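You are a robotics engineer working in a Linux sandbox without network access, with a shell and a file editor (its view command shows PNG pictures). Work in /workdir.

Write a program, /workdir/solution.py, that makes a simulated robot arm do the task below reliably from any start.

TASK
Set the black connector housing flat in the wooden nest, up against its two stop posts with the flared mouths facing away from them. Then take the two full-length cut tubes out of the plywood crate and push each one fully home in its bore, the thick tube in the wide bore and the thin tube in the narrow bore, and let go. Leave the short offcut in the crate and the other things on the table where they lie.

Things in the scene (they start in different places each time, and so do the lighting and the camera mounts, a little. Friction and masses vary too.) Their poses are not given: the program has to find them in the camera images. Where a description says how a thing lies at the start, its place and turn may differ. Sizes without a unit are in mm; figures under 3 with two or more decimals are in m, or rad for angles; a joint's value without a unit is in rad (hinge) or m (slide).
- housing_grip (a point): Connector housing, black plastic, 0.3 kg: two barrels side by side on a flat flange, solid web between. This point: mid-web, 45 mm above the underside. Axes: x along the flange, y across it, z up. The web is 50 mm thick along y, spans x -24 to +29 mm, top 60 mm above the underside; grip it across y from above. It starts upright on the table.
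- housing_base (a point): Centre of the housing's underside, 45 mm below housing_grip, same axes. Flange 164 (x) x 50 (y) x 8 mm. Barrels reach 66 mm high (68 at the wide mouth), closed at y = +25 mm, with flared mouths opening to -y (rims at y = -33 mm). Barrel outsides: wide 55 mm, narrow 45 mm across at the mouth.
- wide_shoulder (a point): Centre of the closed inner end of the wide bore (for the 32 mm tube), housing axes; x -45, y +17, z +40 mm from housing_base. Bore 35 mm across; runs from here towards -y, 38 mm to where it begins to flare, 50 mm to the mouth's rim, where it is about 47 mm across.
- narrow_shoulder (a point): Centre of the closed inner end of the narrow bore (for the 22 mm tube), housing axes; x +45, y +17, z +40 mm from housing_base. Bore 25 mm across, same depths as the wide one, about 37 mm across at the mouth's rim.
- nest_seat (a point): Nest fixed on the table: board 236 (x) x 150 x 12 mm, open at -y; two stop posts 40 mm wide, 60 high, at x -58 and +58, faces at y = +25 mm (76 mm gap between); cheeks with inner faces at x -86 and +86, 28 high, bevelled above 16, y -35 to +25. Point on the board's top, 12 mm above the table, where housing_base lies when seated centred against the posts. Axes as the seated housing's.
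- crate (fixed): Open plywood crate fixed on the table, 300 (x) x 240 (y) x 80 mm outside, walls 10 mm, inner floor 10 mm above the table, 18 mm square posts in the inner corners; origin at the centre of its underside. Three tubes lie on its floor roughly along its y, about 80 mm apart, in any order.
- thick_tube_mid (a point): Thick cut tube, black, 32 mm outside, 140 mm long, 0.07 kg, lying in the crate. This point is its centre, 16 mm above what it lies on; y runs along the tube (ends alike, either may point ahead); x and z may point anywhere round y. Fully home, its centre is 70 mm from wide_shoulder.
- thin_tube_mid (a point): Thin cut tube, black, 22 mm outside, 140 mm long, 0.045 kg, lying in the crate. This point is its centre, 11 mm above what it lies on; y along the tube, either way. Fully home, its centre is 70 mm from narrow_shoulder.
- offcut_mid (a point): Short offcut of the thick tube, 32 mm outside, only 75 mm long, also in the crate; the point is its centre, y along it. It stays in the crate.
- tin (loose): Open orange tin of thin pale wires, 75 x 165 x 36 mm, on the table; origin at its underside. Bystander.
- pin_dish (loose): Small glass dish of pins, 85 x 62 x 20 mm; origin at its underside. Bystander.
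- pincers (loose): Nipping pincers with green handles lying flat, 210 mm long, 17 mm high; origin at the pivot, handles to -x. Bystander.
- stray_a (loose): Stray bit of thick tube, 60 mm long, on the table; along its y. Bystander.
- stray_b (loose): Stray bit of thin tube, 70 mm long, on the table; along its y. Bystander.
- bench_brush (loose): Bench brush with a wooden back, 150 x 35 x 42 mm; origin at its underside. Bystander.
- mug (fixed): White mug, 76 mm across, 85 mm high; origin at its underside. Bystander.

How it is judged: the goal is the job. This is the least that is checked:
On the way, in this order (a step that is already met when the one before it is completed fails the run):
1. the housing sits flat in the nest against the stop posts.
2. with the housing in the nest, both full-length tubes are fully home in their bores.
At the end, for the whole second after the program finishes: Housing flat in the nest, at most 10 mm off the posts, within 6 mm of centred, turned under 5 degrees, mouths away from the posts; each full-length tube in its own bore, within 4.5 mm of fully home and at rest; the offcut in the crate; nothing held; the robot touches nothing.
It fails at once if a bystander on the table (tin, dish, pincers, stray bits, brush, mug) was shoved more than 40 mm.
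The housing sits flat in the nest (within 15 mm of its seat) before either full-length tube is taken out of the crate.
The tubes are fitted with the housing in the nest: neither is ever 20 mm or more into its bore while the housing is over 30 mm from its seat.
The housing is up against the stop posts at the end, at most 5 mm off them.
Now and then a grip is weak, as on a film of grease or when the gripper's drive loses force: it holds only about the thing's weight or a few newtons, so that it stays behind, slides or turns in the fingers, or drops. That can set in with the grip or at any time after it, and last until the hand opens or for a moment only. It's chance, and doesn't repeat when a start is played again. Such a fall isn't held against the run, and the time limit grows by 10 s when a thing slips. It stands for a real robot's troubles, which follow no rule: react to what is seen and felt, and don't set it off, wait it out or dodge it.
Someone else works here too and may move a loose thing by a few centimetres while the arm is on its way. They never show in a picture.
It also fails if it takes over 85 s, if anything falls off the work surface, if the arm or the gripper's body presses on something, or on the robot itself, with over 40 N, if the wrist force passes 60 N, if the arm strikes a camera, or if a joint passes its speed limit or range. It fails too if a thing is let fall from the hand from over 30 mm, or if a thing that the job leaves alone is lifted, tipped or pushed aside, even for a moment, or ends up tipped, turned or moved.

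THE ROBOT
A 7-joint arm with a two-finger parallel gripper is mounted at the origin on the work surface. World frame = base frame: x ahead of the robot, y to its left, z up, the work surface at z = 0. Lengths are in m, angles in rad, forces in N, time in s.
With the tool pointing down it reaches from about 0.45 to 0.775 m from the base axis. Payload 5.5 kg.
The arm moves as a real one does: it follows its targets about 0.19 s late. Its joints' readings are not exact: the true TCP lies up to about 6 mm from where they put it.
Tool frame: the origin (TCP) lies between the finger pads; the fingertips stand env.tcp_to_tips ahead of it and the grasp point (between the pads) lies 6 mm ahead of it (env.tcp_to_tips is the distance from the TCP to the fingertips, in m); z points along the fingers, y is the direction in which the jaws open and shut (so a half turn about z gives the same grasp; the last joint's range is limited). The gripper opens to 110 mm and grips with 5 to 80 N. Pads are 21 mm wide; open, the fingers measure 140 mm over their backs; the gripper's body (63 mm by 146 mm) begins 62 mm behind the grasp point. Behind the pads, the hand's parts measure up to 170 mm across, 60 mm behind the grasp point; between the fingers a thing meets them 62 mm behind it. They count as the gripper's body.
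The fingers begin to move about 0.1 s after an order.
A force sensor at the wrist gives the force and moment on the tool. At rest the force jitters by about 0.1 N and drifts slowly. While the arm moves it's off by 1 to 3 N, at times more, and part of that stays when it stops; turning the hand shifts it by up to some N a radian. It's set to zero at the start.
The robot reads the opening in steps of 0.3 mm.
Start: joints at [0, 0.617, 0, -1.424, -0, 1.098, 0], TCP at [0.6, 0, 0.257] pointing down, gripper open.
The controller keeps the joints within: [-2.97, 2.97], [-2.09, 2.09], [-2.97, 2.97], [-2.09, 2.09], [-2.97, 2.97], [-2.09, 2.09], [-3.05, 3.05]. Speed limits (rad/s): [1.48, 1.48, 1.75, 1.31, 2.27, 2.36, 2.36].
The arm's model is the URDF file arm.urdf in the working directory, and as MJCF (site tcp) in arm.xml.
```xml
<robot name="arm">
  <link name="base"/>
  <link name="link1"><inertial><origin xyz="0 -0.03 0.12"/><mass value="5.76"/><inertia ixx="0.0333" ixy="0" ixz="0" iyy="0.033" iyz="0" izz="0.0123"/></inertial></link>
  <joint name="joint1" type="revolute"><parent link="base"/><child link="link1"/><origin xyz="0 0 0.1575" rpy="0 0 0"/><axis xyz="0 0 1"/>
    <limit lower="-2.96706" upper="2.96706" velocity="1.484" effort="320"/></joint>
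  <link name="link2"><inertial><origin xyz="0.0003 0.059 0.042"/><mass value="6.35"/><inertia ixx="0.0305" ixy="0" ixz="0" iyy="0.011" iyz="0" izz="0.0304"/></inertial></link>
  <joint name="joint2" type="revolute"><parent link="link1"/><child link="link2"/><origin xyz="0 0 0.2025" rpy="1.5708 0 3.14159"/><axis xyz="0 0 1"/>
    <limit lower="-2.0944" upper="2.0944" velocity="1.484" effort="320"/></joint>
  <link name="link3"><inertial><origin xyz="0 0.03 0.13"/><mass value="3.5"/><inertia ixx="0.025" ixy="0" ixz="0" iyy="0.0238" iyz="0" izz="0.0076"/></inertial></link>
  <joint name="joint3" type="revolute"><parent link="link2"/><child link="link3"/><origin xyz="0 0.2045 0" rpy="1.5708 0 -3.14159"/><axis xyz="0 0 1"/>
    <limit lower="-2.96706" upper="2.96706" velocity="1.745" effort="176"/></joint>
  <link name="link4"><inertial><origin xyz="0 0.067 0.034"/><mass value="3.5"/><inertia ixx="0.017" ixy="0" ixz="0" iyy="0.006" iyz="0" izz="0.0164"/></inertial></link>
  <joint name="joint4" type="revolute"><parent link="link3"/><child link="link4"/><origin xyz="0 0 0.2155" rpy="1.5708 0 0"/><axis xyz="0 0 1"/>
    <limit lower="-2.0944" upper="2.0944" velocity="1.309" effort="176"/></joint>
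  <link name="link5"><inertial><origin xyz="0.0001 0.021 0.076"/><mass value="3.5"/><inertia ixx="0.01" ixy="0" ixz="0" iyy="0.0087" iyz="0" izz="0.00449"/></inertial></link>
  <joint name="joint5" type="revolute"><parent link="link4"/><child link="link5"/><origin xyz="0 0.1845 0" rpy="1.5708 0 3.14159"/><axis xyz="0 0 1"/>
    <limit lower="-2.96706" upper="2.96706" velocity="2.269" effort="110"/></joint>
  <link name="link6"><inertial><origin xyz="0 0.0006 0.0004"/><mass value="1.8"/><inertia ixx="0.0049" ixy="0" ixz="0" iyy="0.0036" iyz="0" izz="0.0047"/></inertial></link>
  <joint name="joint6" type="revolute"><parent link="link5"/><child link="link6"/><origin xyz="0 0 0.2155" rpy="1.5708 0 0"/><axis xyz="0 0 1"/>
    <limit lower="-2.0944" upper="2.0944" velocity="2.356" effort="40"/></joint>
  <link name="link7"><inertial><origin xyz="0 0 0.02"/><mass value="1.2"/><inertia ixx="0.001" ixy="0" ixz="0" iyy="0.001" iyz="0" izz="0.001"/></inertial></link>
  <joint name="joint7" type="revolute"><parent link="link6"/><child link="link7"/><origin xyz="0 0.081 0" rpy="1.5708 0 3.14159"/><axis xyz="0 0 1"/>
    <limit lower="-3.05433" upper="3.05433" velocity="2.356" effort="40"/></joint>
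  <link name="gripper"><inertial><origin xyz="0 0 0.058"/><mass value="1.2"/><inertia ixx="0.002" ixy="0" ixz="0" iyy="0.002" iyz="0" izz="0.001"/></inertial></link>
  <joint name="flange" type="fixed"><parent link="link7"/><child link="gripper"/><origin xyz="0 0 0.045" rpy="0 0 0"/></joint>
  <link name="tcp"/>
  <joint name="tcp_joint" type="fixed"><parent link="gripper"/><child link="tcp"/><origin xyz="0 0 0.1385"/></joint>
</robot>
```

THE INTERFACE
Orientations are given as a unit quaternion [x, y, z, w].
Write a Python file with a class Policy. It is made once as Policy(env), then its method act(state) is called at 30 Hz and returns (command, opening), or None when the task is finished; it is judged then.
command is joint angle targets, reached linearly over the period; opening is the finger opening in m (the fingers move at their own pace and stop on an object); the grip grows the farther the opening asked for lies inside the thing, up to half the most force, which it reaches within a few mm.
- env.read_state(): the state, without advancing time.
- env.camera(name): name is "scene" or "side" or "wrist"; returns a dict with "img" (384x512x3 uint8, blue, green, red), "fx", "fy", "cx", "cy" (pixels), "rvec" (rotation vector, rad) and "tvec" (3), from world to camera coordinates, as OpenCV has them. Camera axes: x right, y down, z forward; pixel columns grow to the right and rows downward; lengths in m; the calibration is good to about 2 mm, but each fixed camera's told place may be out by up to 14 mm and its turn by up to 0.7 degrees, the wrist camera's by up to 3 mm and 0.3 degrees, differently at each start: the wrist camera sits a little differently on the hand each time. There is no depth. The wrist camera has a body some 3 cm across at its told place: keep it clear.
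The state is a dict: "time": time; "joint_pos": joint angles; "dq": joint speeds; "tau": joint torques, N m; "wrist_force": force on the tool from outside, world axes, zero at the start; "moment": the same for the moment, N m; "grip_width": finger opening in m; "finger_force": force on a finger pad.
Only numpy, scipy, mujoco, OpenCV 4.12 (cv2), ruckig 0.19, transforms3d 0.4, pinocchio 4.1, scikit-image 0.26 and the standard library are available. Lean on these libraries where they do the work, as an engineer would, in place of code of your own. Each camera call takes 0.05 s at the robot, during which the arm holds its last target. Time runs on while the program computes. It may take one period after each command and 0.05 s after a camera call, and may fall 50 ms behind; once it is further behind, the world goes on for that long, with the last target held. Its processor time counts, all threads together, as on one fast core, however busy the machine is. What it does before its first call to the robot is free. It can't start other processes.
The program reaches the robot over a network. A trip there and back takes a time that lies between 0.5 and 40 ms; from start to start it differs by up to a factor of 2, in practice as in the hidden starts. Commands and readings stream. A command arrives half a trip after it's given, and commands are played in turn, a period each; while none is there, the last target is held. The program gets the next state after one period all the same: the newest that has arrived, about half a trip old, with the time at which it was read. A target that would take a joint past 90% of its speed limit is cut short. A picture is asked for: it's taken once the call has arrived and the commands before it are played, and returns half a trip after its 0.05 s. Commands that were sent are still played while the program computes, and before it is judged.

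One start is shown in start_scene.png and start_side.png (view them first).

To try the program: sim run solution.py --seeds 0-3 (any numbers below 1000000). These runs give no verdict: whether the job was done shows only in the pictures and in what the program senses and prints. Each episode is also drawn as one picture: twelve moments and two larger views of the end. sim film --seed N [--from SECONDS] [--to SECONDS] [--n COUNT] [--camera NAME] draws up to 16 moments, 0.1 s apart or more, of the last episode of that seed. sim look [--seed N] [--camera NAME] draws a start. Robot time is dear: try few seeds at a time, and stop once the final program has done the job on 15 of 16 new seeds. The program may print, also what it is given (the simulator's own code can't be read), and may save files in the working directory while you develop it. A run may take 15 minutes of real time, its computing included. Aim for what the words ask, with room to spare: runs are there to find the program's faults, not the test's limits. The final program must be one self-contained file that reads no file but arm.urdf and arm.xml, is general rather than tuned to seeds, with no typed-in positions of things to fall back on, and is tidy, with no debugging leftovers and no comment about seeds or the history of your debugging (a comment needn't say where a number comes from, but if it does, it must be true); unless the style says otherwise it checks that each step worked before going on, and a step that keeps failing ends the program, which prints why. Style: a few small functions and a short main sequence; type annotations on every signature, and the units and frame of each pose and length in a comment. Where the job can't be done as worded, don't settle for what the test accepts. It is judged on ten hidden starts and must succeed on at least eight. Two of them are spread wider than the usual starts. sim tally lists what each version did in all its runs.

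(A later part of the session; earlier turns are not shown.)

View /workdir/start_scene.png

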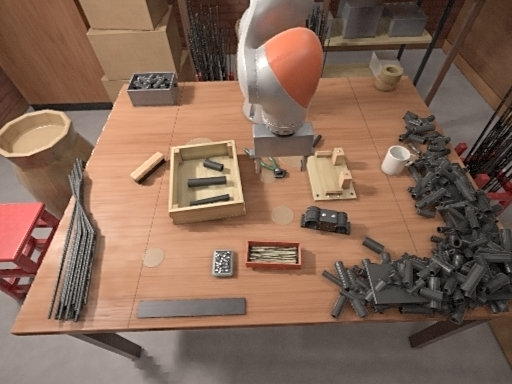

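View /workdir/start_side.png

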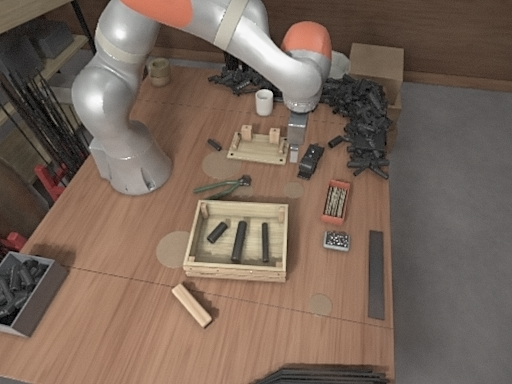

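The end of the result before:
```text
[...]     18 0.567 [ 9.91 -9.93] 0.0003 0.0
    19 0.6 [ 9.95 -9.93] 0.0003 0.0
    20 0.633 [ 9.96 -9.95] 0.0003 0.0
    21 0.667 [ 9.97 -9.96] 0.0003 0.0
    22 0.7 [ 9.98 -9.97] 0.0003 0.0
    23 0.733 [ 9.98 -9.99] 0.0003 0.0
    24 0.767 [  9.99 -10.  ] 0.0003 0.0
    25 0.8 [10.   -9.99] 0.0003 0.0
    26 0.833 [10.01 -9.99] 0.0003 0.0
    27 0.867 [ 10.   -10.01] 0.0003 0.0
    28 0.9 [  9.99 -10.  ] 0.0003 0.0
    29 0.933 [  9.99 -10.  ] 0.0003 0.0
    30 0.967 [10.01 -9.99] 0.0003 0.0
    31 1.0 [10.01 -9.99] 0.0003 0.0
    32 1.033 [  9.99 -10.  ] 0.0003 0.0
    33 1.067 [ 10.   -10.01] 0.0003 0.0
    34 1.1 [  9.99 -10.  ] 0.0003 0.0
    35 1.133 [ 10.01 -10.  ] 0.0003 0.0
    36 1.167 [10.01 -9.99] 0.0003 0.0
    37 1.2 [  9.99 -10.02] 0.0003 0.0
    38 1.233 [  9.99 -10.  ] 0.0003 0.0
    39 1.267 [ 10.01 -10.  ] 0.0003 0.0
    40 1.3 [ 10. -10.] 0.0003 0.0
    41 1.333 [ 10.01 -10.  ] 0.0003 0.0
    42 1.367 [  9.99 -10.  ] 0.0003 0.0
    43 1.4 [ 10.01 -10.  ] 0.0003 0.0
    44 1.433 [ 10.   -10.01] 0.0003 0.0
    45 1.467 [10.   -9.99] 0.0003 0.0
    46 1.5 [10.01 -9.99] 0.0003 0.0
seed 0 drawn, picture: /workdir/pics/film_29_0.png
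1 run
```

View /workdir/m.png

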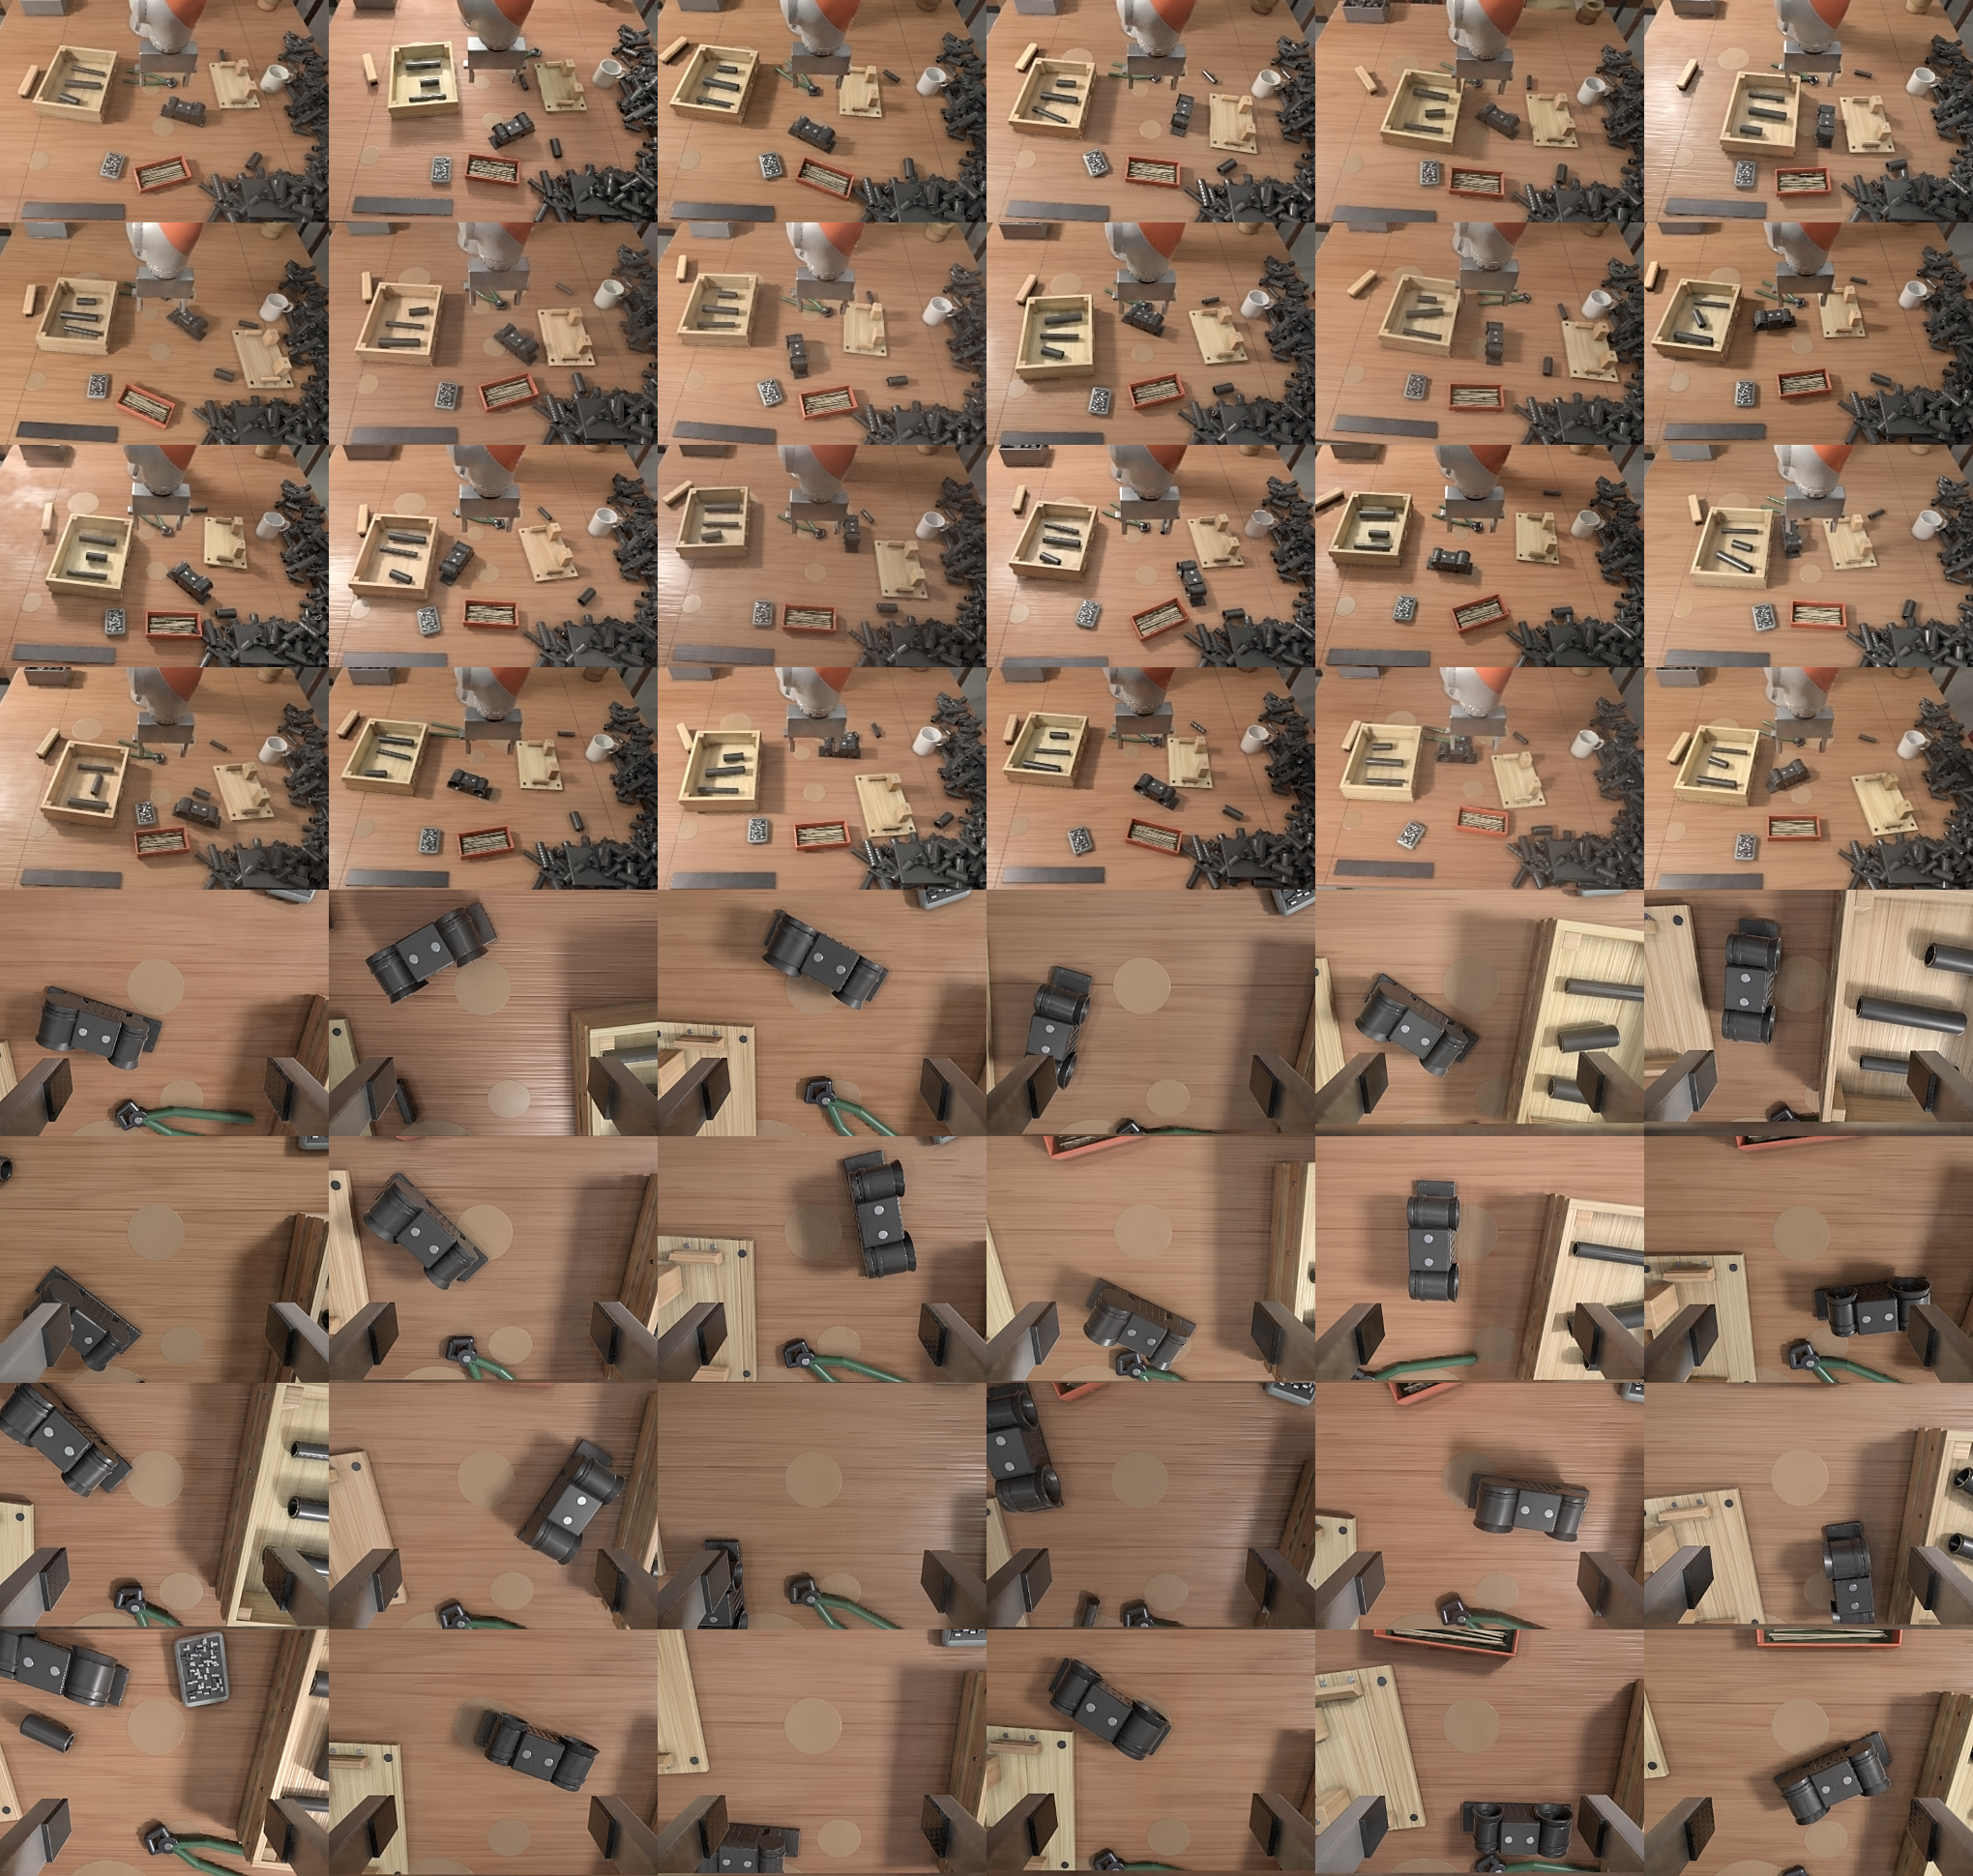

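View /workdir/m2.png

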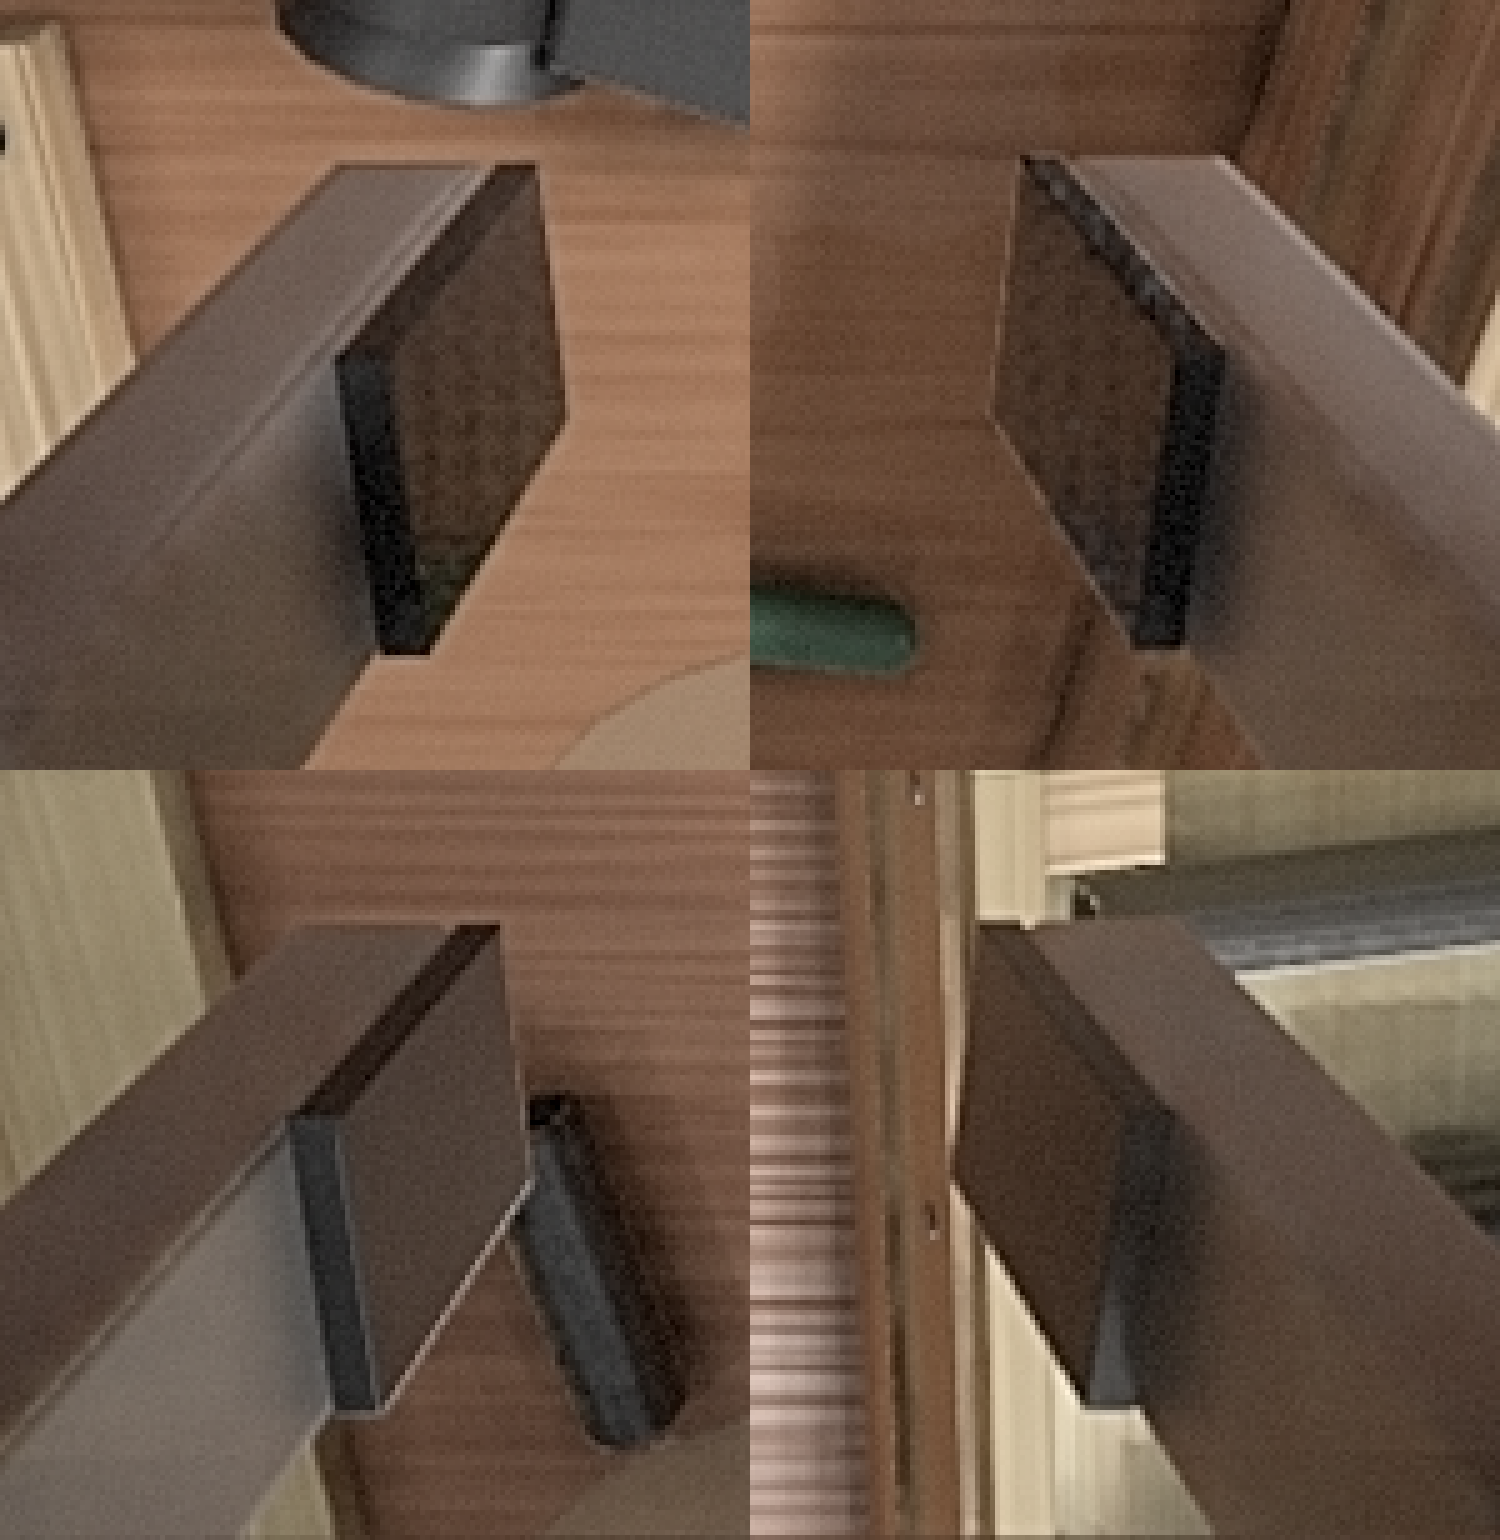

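```bash
cd /workdir; cat > feat.py <<'E'
import cv2,numpy as np,pickle,glob
def F(im):
    f=cv2.GaussianBlur(im.astype(np.float32),(0,0),.7);b,g,r=f.transpose(2,0,1)
    G=lambda a:cv2.cvtColor(np.clip(a,0,255).astype(np.uint8),cv2.COLOR_GRAY2BGR)
    return np.hstack([im,G((r-b)*3),G((r-b)/(r+b+30)*800+30),G((g-b)/(np.abs(r-b)+8)*300)])
c=[pickle.load(open(f,'rb')) for f in sorted(glob.glob('d/cap*'))]
s=lambda i,k:pickle.load(open(f'd/start_{i}.pk','rb'))[k]['img']
cv2.imwrite('m.png',np.vstack([F(x) for x in [c[1][5]['img'],s(5,2),s(13,0),s(12,0),s(22,1)]]))
E
python feat.py
```

View /workdir/m.png

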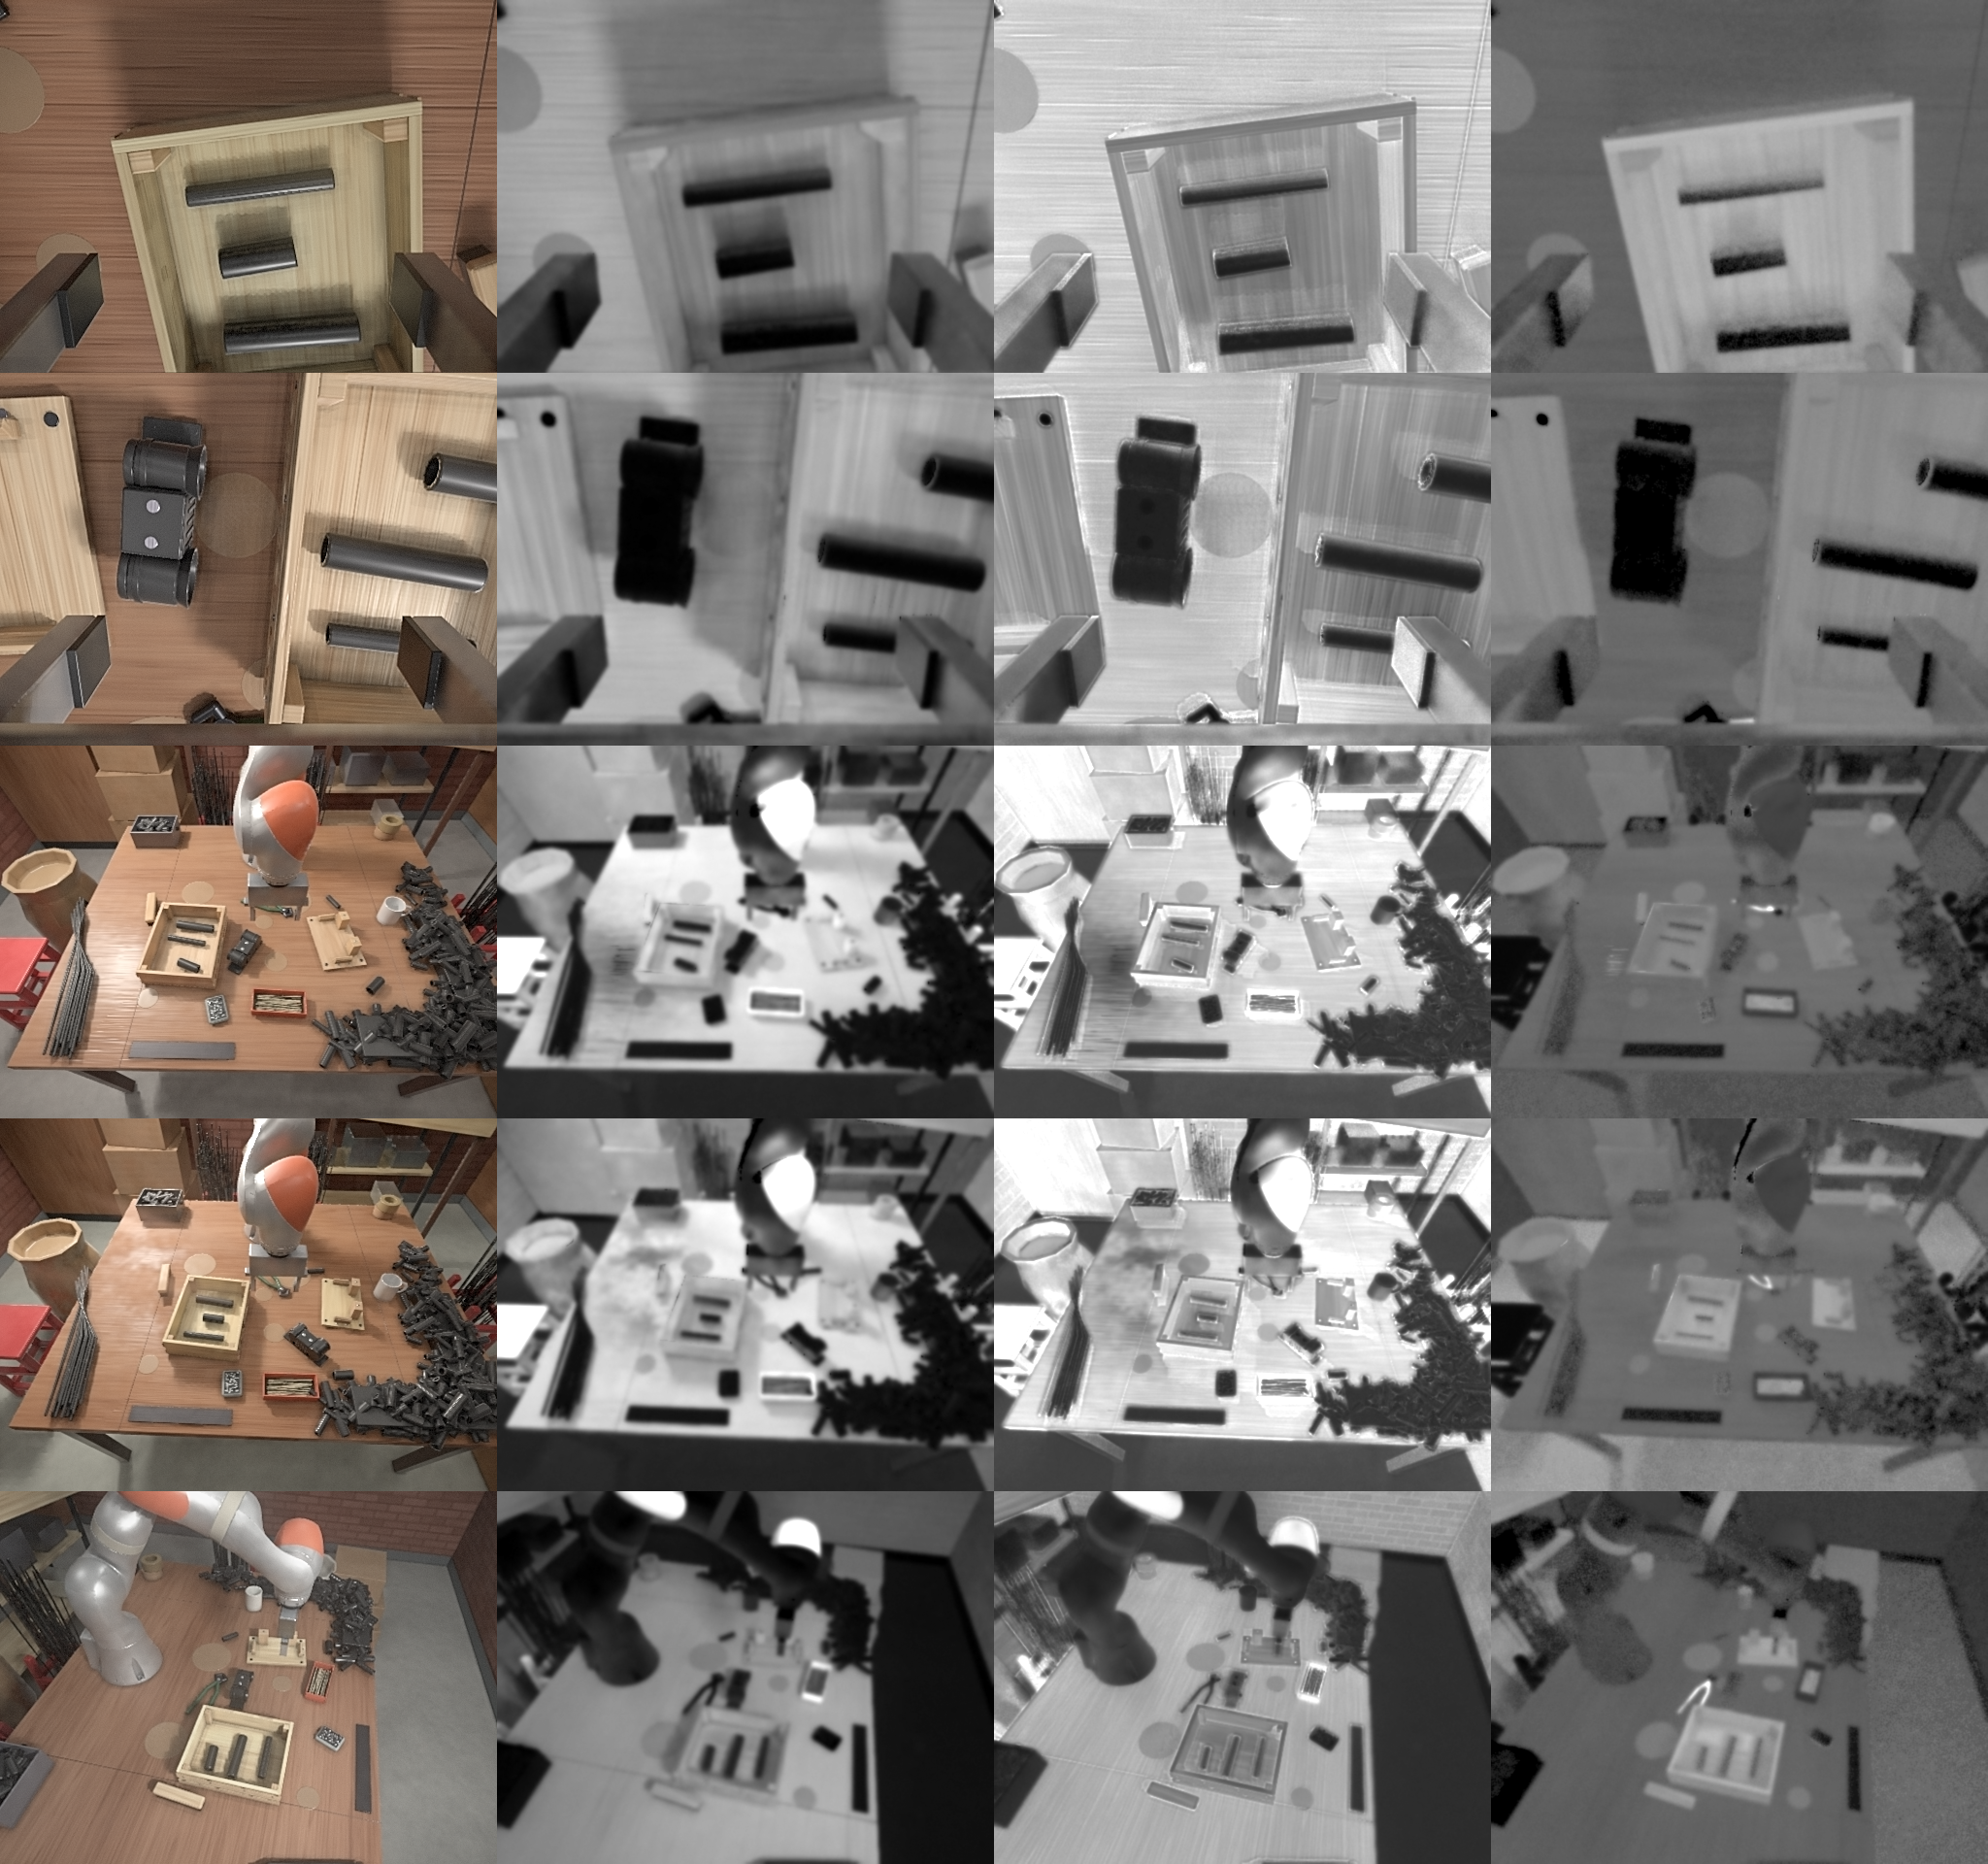

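```bash
cd /workdir; cat > core.py <<'E'
from __future__ import annotations
import itertools
from dataclasses import dataclass
import cv2, mujoco, numpy as np
from scipy.ndimage import map_coordinates
from scipy.optimize import least_squares
from scipy.spatial.transform import Rotation
Array=np.ndarray
MM=1e-3
def pose(x=0.,y=0.,z=0.,yaw=0.):
    out=np.eye(4);out[:3,:3]=Rotation.from_rotvec([0,0,yaw]).as_matrix();out[:3,3]=x,y,z;return out
def nudge(step):
    out=np.eye(4);out[:3,:3]=Rotation.from_rotvec(step[3:]).as_matrix();out[:3,3]=step[:3];return out
def apply(T,p): return p@T[:3,:3].T+T[:3,3]
def box(x,y,z): return MM*np.array(list(itertools.product(x,y,z)),float)
def barrel(x,z,*rings):
    a=np.linspace(0,2*np.pi,32,endpoint=False)
    return MM*np.vstack([np.c_[x+r*np.cos(a),np.full(32,y),z+r*np.sin(a)] for y,r in rings])
M=mujoco.MjModel.from_xml_path('arm.xml');D=mujoco.MjData(M)
def fk(q):
    D.qpos[:]=q;mujoco.mj_kinematics(M,D);T=np.eye(4);T[:3,3]=D.site_xpos[0];T[:3,:3]=D.site_xmat[0].reshape(3,3);return T
class View:
    def __init__(s,c):
        s.img=c['img'];s.K=np.array([[c['fx'],0,c['cx']],[0,c['fy'],c['cy']],[0,0,1]])
        T=np.eye(4);T[:3,:3]=cv2.Rodrigues(np.array(c['rvec'],float))[0];T[:3,3]=np.ravel(c['tvec']);s.T=np.linalg.inv(T)
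        s.b,s.g,s.r=cv2.split(cv2.GaussianBlur(s.img.astype(np.float32),(0,0),.7))
    def project(s,p):
        c=apply(np.linalg.inv(s.T),p)@s.K.T;return c[...,:2]/c[...,2:]
    def back(s,uv,z):
        d=np.c_[uv,np.ones(len(uv))]@np.linalg.inv(s.K).T@s.T[:3,:3].T
        return s.T[:3,3]+d*((z-s.T[2,3])/d[:,2:])
E
cat > g1.py <<'E'
from core import *
import pickle,glob
np.set_printoptions(precision=1,suppress=True,linewidth=160)
# average the finger images
S=[pickle.load(open(f'd/start_{i}.pk','rb'))[2] for i in range(24)]
ref=S[0]['img']
L=np.array([(99.4,263),(107.6,263),(113.6,314),(86,361),(75,361),(67.4,302)])-.5
Rr=np.array([(1062,158),(1022,158),(995,412),(1135,650),(1182,650),(1225,350)])/5.+[212,230]-.5
def samp(P):
    c=P.mean(0);pts=[];ns=[];ids=[]
    for i in range(6):
        a,b=P[i],P[(i+1)%6];n=np.array([b[1]-a[1],a[0]-b[0]]);n/=np.linalg.norm(n)
        if n@(a-c)<0:n=-n
        for t in np.linspace(.2,.8,12): pts.append(a+t*(b-a));ns.append(n);ids.append(i)
    return np.array(pts),np.array(ns),np.array(ids)
allv=[]
for c in S:
    v=View(c);g=np.log(v.r+10);res=[]
    for P in (L,Rr):
        p,n,ids=samp(P)
        def sc(q): return map_coordinates(g,(q+n*.7).T[::-1],order=1)-map_coordinates(g,(q-n*.7).T[::-1],order=1)
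        best=max(((sc(p+[dx,dy]).mean(),dx,dy) for dx in range(-12,13) for dy in range(-14,13)))
        p=p+best[1:];offs=np.arange(-2.5,2.6,.1);pr=np.array([sc(p+n*o) for o in offs])
        lines=[]
        for i in range(6):
            o=offs[pr[:,ids==i].mean(1).argmax()];nn=n[ids==i][0];lines.append(np.r_[nn,nn@p[ids==i][0]+o])
        lines=np.array(lines)
        res.append([np.linalg.solve(lines[[i-1,i],:2],lines[[i-1,i],2]) for i in range(6)])
    res=np.array(res);allv.append(res);print(res[0,1],res[0,3],res[1,1],res[1,3])
A=np.array(allv);m=A.mean(0);print(m,A.std(0))
v=View(S[0]);T=fk(S[0]['q']);v.T=np.linalg.inv(T)@v.T;T0=v.T.copy()
def model(th,h,hw=10.5):
    w=55.2
    return MM*np.array([[[-hw,s*(w+th),19],[-hw,s*w,19],[hw,s*w,19],[hw,s*w,19-h],[hw,s*(w+th),19-h],[-hw,s*(w+th),19-h]] for s in(1,-1)])
def f(x):
    v.T=T0@nudge(np.r_[x[:3]*MM,0,0,x[3]*MM]);return (v.project(model(*x[4:]))-m).ravel()
r=least_squares(f,[0,0,0,0,3,26]);print(r.x,r.fun,v.T[:3,3]*1000)
r=least_squares(f,[0,0,0,0,3,26,10.5]);print(r.x,r.fun,v.T[:3,3]*1000)
E
python g1.py
```

```text
[107.  262.3] [ 85.  360.3] [415.9 261.3] [438.7 359.3]
[ 98.8 260.7] [ 76.6 357.3] [407.2 259.7] [429.2 357.3]
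[107.4 261.7] [ 85.7 357.7] [413.1 262.3] [435.3 359.3]
[103.5 258.3] [ 81.6 355.7] [414.3 257.3] [436.5 354.7]
[107.1 252. ] [ 86.4 347.7] [411.7 245.6] [432.  346.7]
[107.7 249.7] [ 85.8 345. ] [414.4 250.3] [436. 346.]
[104.8 260.7] [ 82.3 358.7] [417.5 259.7] [440.4 357.3]
[102.2 258.3] [ 80.  355.3] [411.5 257.3] [433.5 354.3]
[101.9 258.7] [ 79.9 355.7] [410.4 259.7] [432.3 357.3]
[107.5 257.3] [ 85.5 354.7] [416.7 257.3] [439.1 354.7]
[101.8 260. ] [ 79.8 355.7] [406.1 259.3] [427.4 355. ]
[109.3 261.3] [ 87.6 357.3] [415.7 265.6] [440.7 366.3]
[102.2 256.7] [ 79.3 354.7] [414.3 256.7] [436.4 354.3]
[108.2 258.3] [ 86.  355.7] [418.6 258.3] [441.1 356.7]
[105.8 261.7] [ 84.3 357.7] [414.7 260.3] [436.8 357.7]
[ 95.5 257.3] [ 72.1 356.3] [407.  257.7] [428.8 355.3]
[102.6 262.3] [ 79.6 360.7] [412.4 262.7] [433.6 359.3]
[101.5 253.7] [ 78.8 351.7] [413.8 255.3] [436.3 353.3]
[104.6 263.3] [ 81.8 361.7] [415.7 263.7] [438.3 362.7]
[101.1 258.3] [ 78.8 354.7] [408.4 259.3] [429.8 355.7]
[104.1 257.7] [ 81.1 355.7] [414.4 257.3] [437.2 355.3]
[104.6 255.3] [ 82.7 351.7] [414.3 255.3] [436.4 352.3]
[107.5 258.7] [ 86.  354.7] [412.5 258.6] [434.4 354.3]
[103.8 260.7] [ 81.  359.7] [415.9 262.7] [438.7 360.3]
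[[[ 95.8 258.5]
  [104.2 258.5]
  [110.  308. ]
  [ 82.  355.7]
  [ 71.4 355.7]
  [ 63.9 297.4]]

 [[420.3 258.5]
  [413.2 258.5]
  [407.8 309.2]
  [435.4 356.1]
  [444.7 356.1]
  [453.1 297.2]]] [[[3.7 3.3]
  [3.2 3.3]
  [3.2 3.4]
  [3.6 3.7]
  [4.  3.7]
  [4.  3.5]]

 [[3.9 4.1]
  [3.3 4.1]
  [3.3 3.5]
  [3.8 4.2]
  [3.9 4.2]
  [4.  3.8]]]
[-0.  -1.3  0.9 -0.6  2.9 26.3] [ 0.6 -0.5  0.2 -0.5  0.6  1.6 -0.5  0.4  0.9  0.4 -0.9 -1.   0.8 -0.3 -0.1 -0.3 -0.7  0.5 -0.3  0.2 -0.5  0.2  0.1 -0.5] [ -75.7   -1.1 -118. ]
[-0.  -1.3  1.  -0.6  2.8 26.5 10.3] [ 0.7 -0.1  0.2 -0.1  0.4  0.9 -0.9 -0.1  0.7 -0.1 -0.9 -0.2  0.7  0.1 -0.   0.1 -0.5 -0.2  0.1 -0.3 -0.3 -0.3  0.1  0.2] [ -75.6   -1.1 -117.9]
```

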